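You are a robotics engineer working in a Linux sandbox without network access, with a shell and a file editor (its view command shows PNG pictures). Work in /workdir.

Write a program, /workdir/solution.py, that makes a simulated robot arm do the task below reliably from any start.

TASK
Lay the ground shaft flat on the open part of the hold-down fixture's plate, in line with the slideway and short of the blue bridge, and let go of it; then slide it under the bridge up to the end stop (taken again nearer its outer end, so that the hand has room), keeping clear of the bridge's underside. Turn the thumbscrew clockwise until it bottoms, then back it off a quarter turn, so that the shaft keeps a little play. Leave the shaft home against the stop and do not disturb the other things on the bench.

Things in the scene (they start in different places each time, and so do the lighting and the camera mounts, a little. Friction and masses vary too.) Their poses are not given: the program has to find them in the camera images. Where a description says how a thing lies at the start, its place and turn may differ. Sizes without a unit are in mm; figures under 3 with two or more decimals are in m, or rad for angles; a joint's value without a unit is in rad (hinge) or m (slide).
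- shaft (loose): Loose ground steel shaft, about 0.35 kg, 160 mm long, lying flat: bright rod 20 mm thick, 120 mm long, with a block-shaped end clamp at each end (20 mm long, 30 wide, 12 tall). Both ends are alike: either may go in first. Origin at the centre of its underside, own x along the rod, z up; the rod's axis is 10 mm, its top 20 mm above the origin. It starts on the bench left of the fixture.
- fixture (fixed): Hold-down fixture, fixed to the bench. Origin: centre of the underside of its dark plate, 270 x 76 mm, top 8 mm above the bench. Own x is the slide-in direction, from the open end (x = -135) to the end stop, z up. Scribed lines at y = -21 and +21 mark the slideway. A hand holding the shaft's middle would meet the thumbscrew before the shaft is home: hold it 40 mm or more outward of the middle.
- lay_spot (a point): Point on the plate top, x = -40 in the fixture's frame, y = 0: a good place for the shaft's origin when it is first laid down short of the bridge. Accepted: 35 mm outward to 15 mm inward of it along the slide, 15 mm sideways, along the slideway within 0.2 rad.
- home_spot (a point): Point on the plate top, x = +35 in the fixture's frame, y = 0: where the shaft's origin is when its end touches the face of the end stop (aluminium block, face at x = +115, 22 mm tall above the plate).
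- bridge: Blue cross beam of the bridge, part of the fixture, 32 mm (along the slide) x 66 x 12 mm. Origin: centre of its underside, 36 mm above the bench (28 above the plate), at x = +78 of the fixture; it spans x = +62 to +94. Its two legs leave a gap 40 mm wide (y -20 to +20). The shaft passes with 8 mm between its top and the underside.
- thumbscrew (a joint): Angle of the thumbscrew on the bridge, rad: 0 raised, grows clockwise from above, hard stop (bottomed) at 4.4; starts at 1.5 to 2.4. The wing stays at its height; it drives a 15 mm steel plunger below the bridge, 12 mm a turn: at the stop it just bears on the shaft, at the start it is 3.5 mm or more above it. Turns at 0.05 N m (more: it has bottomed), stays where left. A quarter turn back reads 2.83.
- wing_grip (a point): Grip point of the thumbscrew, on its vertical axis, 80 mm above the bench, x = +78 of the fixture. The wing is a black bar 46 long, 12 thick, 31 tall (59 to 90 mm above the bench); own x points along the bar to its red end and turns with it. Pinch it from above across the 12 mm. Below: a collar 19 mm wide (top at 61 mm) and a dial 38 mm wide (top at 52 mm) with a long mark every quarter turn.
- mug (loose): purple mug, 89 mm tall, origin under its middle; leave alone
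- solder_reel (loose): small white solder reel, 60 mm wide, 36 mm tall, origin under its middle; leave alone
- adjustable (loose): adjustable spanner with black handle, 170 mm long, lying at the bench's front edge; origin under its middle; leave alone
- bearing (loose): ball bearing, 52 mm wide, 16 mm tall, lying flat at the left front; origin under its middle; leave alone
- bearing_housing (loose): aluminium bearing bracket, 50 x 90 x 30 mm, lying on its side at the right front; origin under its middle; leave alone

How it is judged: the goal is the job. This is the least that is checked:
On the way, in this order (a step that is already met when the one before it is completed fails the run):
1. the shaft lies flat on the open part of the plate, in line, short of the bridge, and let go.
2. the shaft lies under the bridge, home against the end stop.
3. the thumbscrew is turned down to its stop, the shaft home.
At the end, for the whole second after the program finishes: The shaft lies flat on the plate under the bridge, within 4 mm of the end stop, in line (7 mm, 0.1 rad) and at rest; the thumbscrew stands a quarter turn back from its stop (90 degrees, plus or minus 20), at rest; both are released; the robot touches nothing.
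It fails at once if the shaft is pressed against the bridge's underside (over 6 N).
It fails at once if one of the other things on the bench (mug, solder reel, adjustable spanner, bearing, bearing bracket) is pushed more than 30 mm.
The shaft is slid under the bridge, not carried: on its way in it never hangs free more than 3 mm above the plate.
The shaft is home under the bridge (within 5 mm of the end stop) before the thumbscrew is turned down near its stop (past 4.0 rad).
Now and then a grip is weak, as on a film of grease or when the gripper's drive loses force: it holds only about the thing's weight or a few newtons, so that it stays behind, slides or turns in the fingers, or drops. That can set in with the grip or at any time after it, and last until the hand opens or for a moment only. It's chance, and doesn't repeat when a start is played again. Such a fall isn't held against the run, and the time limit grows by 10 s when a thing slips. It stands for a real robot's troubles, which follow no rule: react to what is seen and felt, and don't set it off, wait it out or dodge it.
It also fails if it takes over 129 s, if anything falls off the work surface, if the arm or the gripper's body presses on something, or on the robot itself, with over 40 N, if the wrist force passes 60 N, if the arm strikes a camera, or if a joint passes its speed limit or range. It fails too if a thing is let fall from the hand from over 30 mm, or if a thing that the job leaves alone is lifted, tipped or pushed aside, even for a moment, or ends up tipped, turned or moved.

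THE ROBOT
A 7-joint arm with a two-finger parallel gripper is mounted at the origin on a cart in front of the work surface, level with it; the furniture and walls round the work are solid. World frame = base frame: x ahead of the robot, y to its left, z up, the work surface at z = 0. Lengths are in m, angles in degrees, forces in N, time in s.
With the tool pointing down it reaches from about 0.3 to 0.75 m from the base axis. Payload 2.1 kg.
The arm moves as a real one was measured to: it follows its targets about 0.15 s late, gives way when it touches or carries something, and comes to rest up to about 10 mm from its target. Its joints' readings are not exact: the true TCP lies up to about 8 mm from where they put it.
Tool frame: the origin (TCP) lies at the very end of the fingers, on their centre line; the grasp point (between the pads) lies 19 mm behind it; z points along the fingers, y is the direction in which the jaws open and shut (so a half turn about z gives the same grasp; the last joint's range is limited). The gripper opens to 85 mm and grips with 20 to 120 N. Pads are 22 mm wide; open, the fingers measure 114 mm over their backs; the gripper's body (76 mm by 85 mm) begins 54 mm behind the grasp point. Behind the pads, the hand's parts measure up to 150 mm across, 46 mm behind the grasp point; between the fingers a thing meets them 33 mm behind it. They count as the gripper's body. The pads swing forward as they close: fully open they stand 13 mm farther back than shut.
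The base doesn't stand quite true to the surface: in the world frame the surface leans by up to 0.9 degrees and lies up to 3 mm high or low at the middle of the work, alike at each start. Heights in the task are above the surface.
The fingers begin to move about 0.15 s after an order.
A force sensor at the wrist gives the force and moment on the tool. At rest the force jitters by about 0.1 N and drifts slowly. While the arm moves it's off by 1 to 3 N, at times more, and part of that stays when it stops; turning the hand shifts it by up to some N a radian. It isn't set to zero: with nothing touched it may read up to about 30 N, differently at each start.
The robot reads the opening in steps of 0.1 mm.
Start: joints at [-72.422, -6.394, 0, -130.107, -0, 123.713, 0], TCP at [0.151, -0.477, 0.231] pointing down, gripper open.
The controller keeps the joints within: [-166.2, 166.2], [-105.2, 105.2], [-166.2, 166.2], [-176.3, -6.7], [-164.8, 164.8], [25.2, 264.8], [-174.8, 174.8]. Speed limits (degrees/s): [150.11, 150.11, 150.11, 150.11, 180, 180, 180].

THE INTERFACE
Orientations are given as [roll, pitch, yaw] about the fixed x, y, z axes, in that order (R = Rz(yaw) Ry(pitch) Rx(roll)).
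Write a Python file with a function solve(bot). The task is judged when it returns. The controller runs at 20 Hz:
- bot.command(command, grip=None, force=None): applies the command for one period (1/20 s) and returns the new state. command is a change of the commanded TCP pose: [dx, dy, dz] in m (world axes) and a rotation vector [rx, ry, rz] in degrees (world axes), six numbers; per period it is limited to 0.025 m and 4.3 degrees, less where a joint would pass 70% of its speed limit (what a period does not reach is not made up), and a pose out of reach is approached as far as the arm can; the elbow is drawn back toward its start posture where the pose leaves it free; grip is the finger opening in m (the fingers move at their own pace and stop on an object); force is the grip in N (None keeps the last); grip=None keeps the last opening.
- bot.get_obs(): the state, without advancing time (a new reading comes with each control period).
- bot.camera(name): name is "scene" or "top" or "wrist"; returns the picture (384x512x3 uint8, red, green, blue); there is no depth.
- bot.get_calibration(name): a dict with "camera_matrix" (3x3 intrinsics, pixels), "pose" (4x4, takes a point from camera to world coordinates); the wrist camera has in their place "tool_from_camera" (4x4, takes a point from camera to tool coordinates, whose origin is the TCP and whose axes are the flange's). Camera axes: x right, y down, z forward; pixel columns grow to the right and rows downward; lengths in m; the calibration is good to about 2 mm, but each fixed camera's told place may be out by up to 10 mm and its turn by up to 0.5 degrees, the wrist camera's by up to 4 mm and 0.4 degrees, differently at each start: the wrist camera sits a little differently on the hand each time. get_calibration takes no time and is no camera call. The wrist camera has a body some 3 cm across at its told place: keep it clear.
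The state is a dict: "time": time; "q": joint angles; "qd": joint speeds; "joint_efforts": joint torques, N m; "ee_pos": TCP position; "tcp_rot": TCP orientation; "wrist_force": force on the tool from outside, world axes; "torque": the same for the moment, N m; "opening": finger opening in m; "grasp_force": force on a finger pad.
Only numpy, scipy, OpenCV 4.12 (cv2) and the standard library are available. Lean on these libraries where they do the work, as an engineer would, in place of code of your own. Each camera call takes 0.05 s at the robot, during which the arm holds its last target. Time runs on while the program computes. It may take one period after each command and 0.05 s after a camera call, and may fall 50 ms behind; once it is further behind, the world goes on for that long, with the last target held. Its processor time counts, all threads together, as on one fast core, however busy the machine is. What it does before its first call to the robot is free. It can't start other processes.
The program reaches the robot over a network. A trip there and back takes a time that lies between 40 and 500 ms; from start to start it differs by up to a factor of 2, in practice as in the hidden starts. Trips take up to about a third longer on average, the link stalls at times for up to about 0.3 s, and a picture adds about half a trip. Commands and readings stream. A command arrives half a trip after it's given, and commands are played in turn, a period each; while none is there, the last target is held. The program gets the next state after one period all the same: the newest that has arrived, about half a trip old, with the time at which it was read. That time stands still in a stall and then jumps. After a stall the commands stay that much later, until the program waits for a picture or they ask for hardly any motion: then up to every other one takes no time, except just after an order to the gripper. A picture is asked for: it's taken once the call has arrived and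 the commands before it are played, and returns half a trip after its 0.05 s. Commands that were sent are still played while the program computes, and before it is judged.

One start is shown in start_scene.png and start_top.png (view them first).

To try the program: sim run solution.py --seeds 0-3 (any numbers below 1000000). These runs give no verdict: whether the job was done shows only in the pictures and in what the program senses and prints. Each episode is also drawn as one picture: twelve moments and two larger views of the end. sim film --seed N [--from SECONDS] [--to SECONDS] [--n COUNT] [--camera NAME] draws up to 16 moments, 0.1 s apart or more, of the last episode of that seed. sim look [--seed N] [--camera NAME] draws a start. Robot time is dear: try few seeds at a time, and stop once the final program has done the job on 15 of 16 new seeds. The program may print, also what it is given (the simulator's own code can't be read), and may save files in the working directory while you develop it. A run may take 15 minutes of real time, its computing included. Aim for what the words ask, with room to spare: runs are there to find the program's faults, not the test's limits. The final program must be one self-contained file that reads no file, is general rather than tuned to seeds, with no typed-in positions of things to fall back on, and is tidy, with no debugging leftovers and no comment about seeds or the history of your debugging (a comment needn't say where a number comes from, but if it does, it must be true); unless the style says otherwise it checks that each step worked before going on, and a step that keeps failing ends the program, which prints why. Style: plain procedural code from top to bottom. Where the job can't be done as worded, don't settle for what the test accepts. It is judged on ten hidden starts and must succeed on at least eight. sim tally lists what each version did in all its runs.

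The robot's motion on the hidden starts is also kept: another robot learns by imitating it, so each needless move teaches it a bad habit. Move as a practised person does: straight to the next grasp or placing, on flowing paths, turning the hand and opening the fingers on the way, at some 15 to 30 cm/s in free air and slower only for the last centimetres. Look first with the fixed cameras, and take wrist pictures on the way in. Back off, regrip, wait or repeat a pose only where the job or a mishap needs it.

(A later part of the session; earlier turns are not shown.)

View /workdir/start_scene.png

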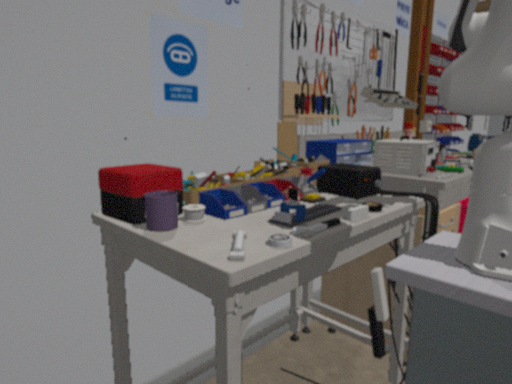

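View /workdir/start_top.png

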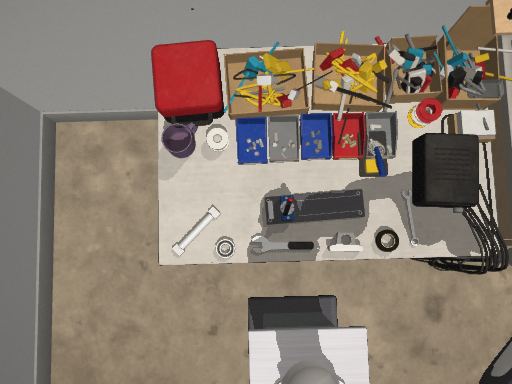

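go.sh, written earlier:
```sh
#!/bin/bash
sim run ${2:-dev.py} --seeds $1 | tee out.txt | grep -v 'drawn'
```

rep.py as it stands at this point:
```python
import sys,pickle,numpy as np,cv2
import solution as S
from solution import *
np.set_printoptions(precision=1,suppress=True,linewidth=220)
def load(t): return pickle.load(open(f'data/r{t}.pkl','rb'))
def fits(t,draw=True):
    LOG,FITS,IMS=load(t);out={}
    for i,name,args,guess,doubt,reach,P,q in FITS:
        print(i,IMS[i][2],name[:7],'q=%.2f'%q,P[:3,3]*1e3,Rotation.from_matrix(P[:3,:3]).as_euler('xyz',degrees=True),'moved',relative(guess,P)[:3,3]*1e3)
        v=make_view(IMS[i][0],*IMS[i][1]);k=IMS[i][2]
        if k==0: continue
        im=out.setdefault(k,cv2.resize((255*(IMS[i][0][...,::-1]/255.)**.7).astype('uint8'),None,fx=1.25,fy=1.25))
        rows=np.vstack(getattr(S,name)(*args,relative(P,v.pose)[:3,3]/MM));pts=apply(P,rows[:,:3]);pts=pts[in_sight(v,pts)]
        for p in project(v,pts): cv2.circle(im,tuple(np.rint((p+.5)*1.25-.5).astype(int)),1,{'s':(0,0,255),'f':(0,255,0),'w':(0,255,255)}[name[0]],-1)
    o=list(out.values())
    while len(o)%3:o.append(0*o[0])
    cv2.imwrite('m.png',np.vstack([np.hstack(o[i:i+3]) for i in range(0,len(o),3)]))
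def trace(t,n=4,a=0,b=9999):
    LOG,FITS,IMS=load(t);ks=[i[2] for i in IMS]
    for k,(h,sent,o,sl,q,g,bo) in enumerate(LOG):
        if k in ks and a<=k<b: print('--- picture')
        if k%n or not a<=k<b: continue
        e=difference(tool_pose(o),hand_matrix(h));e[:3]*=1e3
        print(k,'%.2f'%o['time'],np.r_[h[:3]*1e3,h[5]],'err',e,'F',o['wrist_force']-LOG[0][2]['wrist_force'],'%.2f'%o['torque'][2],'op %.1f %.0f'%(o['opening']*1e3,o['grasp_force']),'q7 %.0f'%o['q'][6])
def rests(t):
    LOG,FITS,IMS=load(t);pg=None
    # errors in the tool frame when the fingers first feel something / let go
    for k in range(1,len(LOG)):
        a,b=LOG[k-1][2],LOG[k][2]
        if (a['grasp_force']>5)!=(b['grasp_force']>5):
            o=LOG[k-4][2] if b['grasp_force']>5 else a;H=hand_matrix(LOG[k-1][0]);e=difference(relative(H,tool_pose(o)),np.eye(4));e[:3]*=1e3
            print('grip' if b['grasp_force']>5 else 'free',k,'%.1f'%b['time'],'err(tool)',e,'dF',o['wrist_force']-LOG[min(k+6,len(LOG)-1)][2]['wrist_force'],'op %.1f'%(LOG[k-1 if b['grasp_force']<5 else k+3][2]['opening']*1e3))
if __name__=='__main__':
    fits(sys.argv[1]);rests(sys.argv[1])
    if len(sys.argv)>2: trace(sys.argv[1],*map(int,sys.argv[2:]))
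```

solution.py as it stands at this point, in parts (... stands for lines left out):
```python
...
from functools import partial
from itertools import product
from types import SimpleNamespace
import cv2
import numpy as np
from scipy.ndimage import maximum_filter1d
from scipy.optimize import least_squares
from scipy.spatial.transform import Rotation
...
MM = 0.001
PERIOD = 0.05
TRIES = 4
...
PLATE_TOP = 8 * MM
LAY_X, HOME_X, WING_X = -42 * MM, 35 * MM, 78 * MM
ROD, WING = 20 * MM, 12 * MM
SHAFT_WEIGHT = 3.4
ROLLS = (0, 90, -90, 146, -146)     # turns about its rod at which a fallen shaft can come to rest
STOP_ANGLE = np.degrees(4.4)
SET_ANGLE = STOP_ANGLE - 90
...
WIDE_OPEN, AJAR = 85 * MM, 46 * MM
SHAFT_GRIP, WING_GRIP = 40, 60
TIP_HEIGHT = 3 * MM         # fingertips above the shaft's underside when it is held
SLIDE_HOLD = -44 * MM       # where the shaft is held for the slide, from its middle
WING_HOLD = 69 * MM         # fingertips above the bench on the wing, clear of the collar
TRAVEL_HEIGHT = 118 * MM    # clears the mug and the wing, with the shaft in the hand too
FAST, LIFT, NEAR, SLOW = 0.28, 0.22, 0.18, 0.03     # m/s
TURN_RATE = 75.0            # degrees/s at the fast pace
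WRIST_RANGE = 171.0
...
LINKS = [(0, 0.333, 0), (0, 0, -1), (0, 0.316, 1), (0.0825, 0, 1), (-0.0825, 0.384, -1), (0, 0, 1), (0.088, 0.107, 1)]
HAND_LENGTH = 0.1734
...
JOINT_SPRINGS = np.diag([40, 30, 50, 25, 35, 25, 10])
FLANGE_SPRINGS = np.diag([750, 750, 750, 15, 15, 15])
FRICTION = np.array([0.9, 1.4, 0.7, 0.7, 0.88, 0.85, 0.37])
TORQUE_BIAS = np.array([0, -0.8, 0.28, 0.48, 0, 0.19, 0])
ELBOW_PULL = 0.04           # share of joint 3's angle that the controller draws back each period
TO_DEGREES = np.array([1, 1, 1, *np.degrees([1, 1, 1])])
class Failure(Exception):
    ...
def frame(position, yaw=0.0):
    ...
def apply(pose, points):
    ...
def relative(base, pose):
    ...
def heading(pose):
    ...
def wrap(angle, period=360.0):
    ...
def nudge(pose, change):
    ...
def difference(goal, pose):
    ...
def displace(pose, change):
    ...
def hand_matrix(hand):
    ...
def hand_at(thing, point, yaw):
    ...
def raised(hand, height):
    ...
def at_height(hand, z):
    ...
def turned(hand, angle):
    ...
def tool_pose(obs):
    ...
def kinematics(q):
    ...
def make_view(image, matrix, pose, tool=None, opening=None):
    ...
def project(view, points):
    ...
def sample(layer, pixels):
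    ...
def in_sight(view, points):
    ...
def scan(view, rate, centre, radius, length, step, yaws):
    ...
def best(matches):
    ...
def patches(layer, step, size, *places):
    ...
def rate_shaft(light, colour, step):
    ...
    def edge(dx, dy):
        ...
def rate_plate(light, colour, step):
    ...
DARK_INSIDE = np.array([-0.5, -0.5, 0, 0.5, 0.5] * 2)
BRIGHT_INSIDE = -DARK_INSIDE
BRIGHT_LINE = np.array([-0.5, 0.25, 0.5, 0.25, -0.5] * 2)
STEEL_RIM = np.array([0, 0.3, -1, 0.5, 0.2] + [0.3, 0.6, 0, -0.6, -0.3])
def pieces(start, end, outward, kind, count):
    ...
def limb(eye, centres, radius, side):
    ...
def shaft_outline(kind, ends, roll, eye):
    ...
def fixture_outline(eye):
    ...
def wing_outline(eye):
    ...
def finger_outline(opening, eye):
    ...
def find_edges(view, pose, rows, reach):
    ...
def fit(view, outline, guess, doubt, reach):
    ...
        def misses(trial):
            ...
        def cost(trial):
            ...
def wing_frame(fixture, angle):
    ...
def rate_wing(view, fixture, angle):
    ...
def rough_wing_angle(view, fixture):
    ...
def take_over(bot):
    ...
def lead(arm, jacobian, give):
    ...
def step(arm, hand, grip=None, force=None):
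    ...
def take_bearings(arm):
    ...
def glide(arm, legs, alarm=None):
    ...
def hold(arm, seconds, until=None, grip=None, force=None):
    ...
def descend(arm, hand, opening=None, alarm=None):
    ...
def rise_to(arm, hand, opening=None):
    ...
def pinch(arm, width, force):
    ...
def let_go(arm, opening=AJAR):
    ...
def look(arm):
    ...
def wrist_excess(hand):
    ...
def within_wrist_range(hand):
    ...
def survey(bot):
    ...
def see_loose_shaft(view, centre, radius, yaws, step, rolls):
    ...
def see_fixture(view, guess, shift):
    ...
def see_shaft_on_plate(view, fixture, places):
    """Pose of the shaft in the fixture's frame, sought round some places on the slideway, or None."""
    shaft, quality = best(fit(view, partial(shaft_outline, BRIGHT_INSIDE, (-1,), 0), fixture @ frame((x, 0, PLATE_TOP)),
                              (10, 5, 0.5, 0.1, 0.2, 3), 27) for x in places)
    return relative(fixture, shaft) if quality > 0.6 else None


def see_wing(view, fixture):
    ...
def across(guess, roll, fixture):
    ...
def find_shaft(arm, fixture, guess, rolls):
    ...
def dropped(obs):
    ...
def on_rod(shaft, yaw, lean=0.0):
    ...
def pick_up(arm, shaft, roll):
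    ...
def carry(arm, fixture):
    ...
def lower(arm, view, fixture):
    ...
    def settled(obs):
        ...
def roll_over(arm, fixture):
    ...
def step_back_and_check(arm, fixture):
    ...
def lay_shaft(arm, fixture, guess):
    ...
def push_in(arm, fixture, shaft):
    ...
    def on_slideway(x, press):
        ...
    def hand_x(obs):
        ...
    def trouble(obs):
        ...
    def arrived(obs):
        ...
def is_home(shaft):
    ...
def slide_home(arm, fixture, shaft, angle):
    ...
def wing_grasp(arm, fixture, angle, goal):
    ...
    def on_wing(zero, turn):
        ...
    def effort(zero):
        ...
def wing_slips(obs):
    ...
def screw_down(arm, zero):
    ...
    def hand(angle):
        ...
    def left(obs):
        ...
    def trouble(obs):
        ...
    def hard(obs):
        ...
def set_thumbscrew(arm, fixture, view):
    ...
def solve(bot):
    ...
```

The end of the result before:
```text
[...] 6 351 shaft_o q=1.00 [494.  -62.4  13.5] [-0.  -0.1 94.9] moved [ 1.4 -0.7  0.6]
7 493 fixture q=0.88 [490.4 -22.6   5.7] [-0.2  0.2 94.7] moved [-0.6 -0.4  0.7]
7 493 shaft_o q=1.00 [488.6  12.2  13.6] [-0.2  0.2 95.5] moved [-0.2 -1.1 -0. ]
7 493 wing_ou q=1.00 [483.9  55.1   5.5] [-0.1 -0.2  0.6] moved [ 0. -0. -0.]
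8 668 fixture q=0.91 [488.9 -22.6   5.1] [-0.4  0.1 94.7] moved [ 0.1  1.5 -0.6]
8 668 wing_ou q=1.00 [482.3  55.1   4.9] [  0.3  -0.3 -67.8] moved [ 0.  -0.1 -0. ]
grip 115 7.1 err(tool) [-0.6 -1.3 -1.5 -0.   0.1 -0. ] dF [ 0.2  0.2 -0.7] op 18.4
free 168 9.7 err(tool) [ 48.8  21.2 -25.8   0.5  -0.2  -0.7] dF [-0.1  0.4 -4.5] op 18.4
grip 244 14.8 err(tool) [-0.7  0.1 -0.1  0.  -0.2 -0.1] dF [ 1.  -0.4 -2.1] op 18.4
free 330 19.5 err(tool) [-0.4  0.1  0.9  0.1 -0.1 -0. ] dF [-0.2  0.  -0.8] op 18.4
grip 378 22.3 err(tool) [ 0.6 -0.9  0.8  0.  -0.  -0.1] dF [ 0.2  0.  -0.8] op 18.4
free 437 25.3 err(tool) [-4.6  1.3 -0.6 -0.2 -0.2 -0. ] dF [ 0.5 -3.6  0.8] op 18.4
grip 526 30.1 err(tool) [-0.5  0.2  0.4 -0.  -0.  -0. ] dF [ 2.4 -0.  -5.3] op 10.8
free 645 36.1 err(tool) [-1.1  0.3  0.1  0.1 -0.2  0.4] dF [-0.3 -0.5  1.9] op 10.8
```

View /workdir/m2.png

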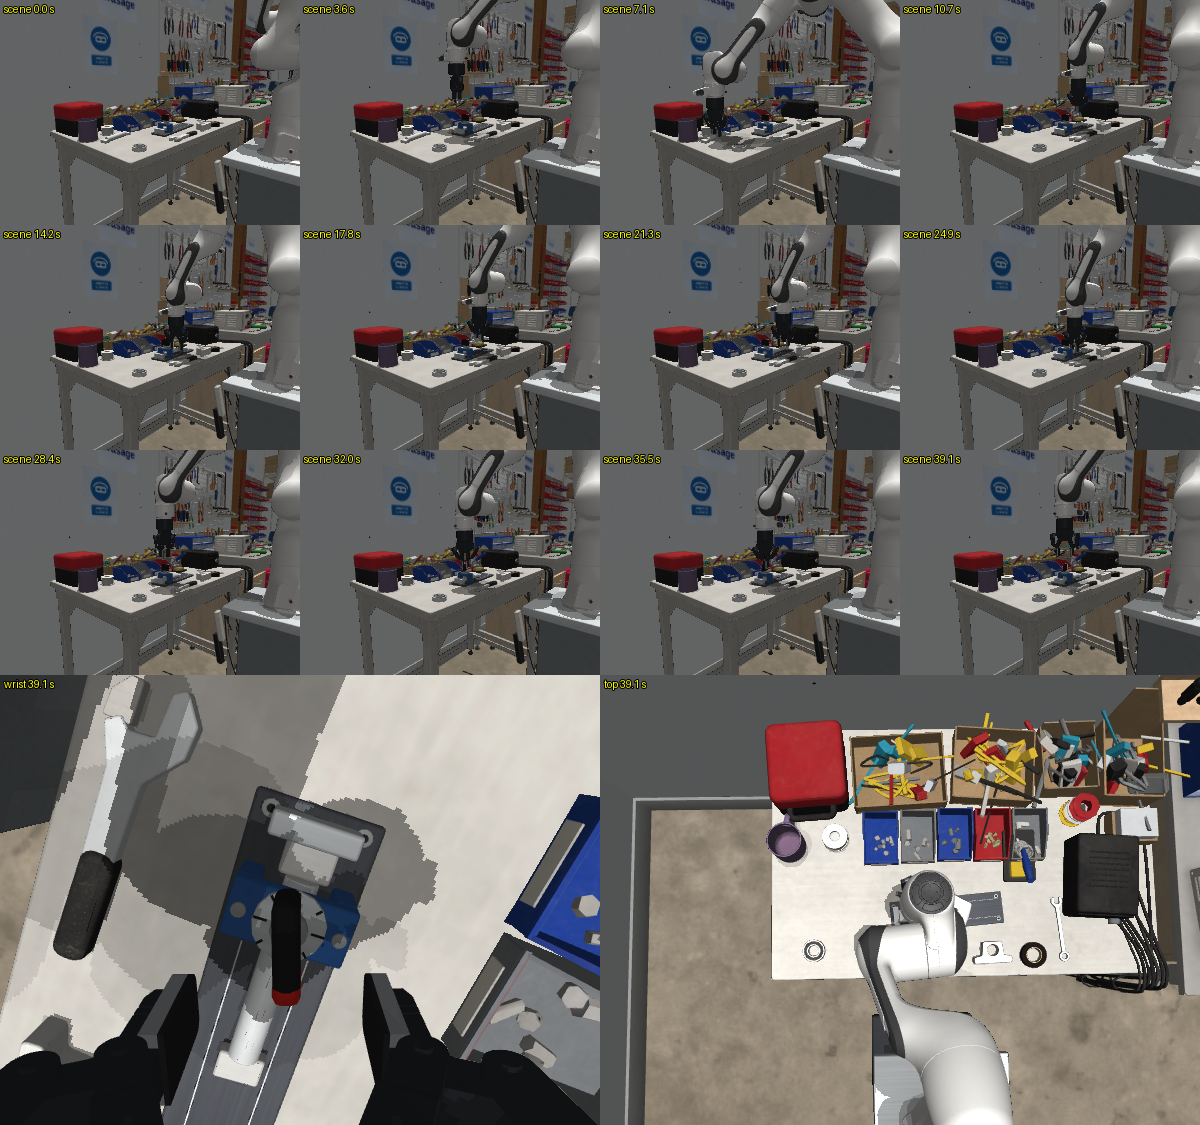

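```bash
cd /workdir; python3 - <<'E'
s=open('solution.py').read()
a=s.index('    shaft, quality = best(fit(view, partial(shaft_outline, BRIGHT_INSIDE, (-1,), 0), fixture');b=s.index('    return relative(fixture, shaft) if')
s=s[:a]+'''    def match(guess):
        return fit(view, partial(shaft_outline, BRIGHT_INSIDE, (-1,), 0), guess, (10, 5, 0.5, 0.1, 0.2, 3), 27)

    shaft, quality = match(best(match(fixture @ frame((x, 0, PLATE_TOP))) for x in places)[0])
'''+s[b:]
open('solution.py','w').write(s)
s=open('rep.py').read()
s=s.replace("""    for i,name,args,guess,doubt,reach,P,q in FITS:
""","""    bb={}
    for f in FITS:
        k=(f[0],f[1])
        if k not in bb or f[7]>bb[k][7]: bb[k]=f
    for i,name,args,guess,doubt,reach,P,q in bb.values():
""").replace("name[:7],'q","name[:7],args[2] if len(args)>2 else '','q")
open('rep.py','w').write(s)
E
mk(){ cat solution.py wrap.py > $1; echo "FAULT=$2" >> $1; }
mk devA.py "{1:(40,'drop')}"; ./go.sh 9 devA.py; cp out.txt o1
mk devB.py "{1:(48,'drop')}"; ./go.sh 10 devB.py; cat o1 >> out.txt;  for t in $(grep -oP 'tag \K\d+' out.txt); do echo == $t; python3 rep.py $t|cut -c1-130; cp m.png m_$t.png; done
```

```text
seed 9: ran (56.83 s, 1.43 s of it while the program computed)
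  peaks (forces smoothed over 0.04 s; joint_speed as a share of its limit): {'wrist_N': 19.94, 'joint_speed': 0.7}
  printed:
    fault 1 drop 141
    the shaft does not lie flat on the slideway yet; taking it again
    the shaft does not lie flat on the slideway yet; taking it again
    the shaft is not seen to be home; looking at the slideway
    done: the shaft is home and the thumbscrew stands 89 degrees back from its stop
    tag 31082
1 run
seed 10: ran (47.7 s, 5.0 s of it while the program computed)
  peaks (forces smoothed over 0.04 s; joint_speed as a share of its limit): {'wrist_N': 12.17, 'joint_speed': 0.51}
  printed:
    fault 1 drop 145
    the shaft does not lie flat on the slideway yet; taking it again
    the shaft does not lie flat on the slideway yet; taking it again
    done: the shaft is home and the thumbscrew stands 90 degrees back from its stop
    tag 59041
1 run
== 59041
0 0 fixture  q=0.95 [489.4 -30.1   0. ] [ 0. -0. 81.] moved [-4.5  0.5  0. ]
1 71 finger_  q=1.00 [3.  1.6 1.4] [ 0.   0.  -0.1] moved [3.  1.6 1.4]
2 71 shaft_o 0 q=1.00 [514.1 191.    5.6] [ 0.  -0.2 20.7] moved [2.8 0.4 5.6]
3 188 shaft_o 0 q=0.72 [434.4 -71.4   3. ] [-0.  -0.1 71.9] moved [  9.8   1.8 -10.6]
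4 206 shaft_o 0 q=0.98 [435.  -74.9  10.3] [-0.  -0.3 71.8] moved [-2.1  0.4  7.3]
5 285 shaft_o 0 q=1.00 [440.4 -76.7  11.7] [-0.  -0.2 71.6] moved [ 0.8  0.5 -2. ]
6 366 fixture  q=1.00 [496.4 -37.8   4.4] [-0.  -0.  80.6] moved [-2.4 -0.2 -1.2]
6 366 shaft_o 0 q=1.00 [490.4 -78.5  65.9] [-0.  -1.7 81.5] moved [ 2.1 -0.2 -4.2]
7 420 fixture  q=1.00 [496.3 -36.5   4.5] [-0.  -0.1 80.8] moved [1.3 0.3 0. ]
7 420 shaft_o 0 q=1.00 [492.3 -77.1  12.8] [-0.  -0.1 80.8] moved [ 1.3 -2.6  0.4]
8 558 fixture  q=0.78 [496.  -36.4   4.4] [-0.6 -0.1 80.6] moved [ 0.1  0.3 -0.1]
8 558 shaft_o 0 q=1.00 [503.3  -2.9  12.4] [-0.6 -0.1 80.1] moved [-0.7 -1.9 -0. ]
8 558 wing_ou  q=1.00 [508.7  40.4   4.5] [  0.3  -0.5 -27.1] moved [-0.  -0.2 -0. ]
9 735 fixture  q=0.82 [495.6 -36.5   4.5] [-0.7 -0.3 80.5] moved [-0.2  0.4  0.1]
9 735 wing_ou  q=1.00 [508.2  40.4   4.9] [  0.7   0.1 -81.8] moved [-0.  -0.2 -0. ]
grip 112 6.9 err(tool) [-0.7  0.1 -1.3  0.1  0.  -0.1] dF [ 0.4 -0.3 -0.7] op 18.4
free 156 9.1 err(tool) [136.3 -12.1   1.8   0.3  -0.4  35.1] dF [ 0.1  1.5 -4.2] op 18.0
grip 246 18.9 err(tool) [-0.3  0.6 -0.1 -0.  -0.   0. ] dF [ 0.3  0.1 -0.7] op 18.2
free 266 19.9 err(tool) [-0.3 -0.3 92.8 -0.2  0.   0.4] dF [-2.4 -0.5  9.9] op 17.2
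grip 324 23.5 err(tool) [-0.2  0.5 -0.  -0.  -0.   0. ] dF [ 3.1  0.4 -6.2] op 18.2
free 399 27.7 err(tool) [ 0.2  2.1 -3.8 -0.2  0.   0.1] dF [-0.5  0.4  1.4] op 18.2
grip 448 30.8 err(tool) [ 0.7 -0.7  0.7 -0.   0.  -0. ] dF [ 0.3 -0.  -1.3] op 18.4
free 509 33.9 err(tool) [-4.5  0.7 -0.9 -0.1 -0.   0. ] dF [-0.3 -3.  -1.7] op 19.8
grip 591 38.5 err(tool) [ 1.  -0.1  0.4 -0.   0.2  0. ] dF [ 2.7  0.2 -6.5] op 10.8
free 711 44.5 err(tool) [ 1.  -0.5  0.1 -0.1  0.3  0.5] dF [-1.7 -0.9  0.6] op 10.8
== 31082
0 0 fixture  q=0.93 [530.  -24.5   0. ] [ 0.  -0.  96.7] moved [-0.5 -2.4  0. ]
1 75 finger_  q=1.00 [ 0.6 -2.5 -1.4] [ 0.  0. -0.] moved [ 0.6 -2.5 -1.4]
2 75 shaft_o 0 q=1.00 [533.4 254.7   5.8] [-0.  -0.2 83.8] moved [-1.3 -0.1  5.7]
3 193 shaft_o 90 q=0.87 [533.9 172.9   0.2] [ 0.  -0.  89.3] moved [ 8.5  0.4 -5.6]
4 303 fixture  q=1.00 [526.2 -31.5   5.3] [-0.   0.  96.4] moved [-1.7  1.6 -0.4]
5 401 shaft_o 0 q=1.00 [540.  -49.7   9.7] [  0.    0.1 102.8] moved [ 2.   0.  -3.6]
6 485 fixture  q=1.00 [526.9 -32.4   6.7] [-0.1  0.  96.4] moved [-0.9 -0.6  1.4]
6 485 shaft_o 0 q=1.00 [530.8 -75.4  76.8] [ 1.1  1.7 96.3] moved [ 1.4 -0.   0.3]
7 589 fixture  q=1.00 [525.7 -29.9   4.8] [-0.1 -0.1 96.6] moved [ 2.6  0.9 -1.9]
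7 589 shaft_o 0 q=1.00 [528.6 -70.8  12.9] [-0.1 -0.1 96.7] moved [1.1 1.8 0.2]
8 711 fixture  q=1.00 [525.9 -31.6   5.2] [-0.1 -0.1 96.5] moved [-1.7 -0.   0.4]
8 711 shaft_o 0 q=1.00 [522.1   3.9  13.2] [-0.1 -0.1 96.3] moved [10.7 -0.2 -0. ]
9 762 fixture  q=0.82 [523.8 -30.1   4.8] [ 0.   0.  96.4] moved [ 1.7  1.9 -0.5]
9 762 wing_ou  q=1.00 [515.   47.7   4.8] [0.  0.  9.4] moved [0.  0.2 0. ]
10 948 fixture  q=0.90 [523.  -29.    4.7] [-0.1 -0.1 96.5] moved [ 1.2  0.7 -0. ]
10 948 wing_ou  q=1.00 [513.9  48.4   4.9] [  0.1   0.1 -66.7] moved [ 0.  -0.3 -0. ]
grip 116 7.3 err(tool) [-0.6 -0.5 -1.4  0.   0.1 -0. ] dF [ 0.1  0.  -0.8] op 18.4
free 153 9.1 err(tool) [154.    4.6  -4.    0.   -0.3   6.2] dF [-0.9  0.7 -2.7] op 18.9
grip 232 14.4 err(tool) [ -0.5  -5.2 -14.6   0.    0.    0. ] dF [ 2.2  0.7 -6. ] op 46.0
free 233 14.5 err(tool) [-0.  -2.  -4.9 -0.   0.1  0.1] dF [-12.6  -2.   13.8] op 46.0
grip 243 15.0 err(tool) [ 0.1 -1.  -5.3 -0.2  0.1  0.1] dF [ 2.3 -0.9 -4. ] op 18.4
free 352 21.1 err(tool) [ 0.5  0.7  2.5 17.8  1.4 -1.1] dF [ 10.1  -1.3 -18.5] op 18.4
grip 356 21.3 err(tool) [ 0.   1.6  5.6 17.6  1.4 -0.9] dF [ 5.   2.4 -9. ] op 36.0
free 357 21.4 err(tool) [-2.7 -6.3 10.6 18.2  1.5 -0.2] dF [-2.1  0.8  4.6] op 36.0
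grip 358 21.4 err(tool) [-2.  -3.4 16.8 18.   1.5 -0.4] dF [ 3.   1.8 -4.7] op 36.0
free 360 21.5 err(tool) [-2.6 -6.5 34.1 18.4  1.3 -0.4] dF [-9.   2.5 17.8] op 36.0
grip 441 26.4 err(tool) [-0.1 -1.9 -1.6  1.8  0.   0.1] dF [-0.1 -0.1  0.2] op 18.4
free 569 33.6 err(tool) [ 0.3 -2.9 -4.   0.8 -0.1 -0.1] dF [-0.2  0.  -0.9] op 18.9
grip 619 36.8 err(tool) [ 2.1 -2.6 -1.   0.6  0.2 -0.2] dF [-0.1 -0.4 -0.4] op 18.2
free 684 40.0 err(tool) [-4.2 -0.2 -1.9  0.4  0.   0.1] dF [ 0.7 -4.2  0.6] op 18.2
grip 797 47.1 err(tool) [-2.2  0.7 -1.   0.2  0.2  0.2] dF [ 3.  -0.8 -5.9] op 10.8
free 925 53.5 err(tool) [-3.3 -0.6 -1.2  0.5 -0.2  0.6] dF [-1.   1.3  2.1] op 10.8
```

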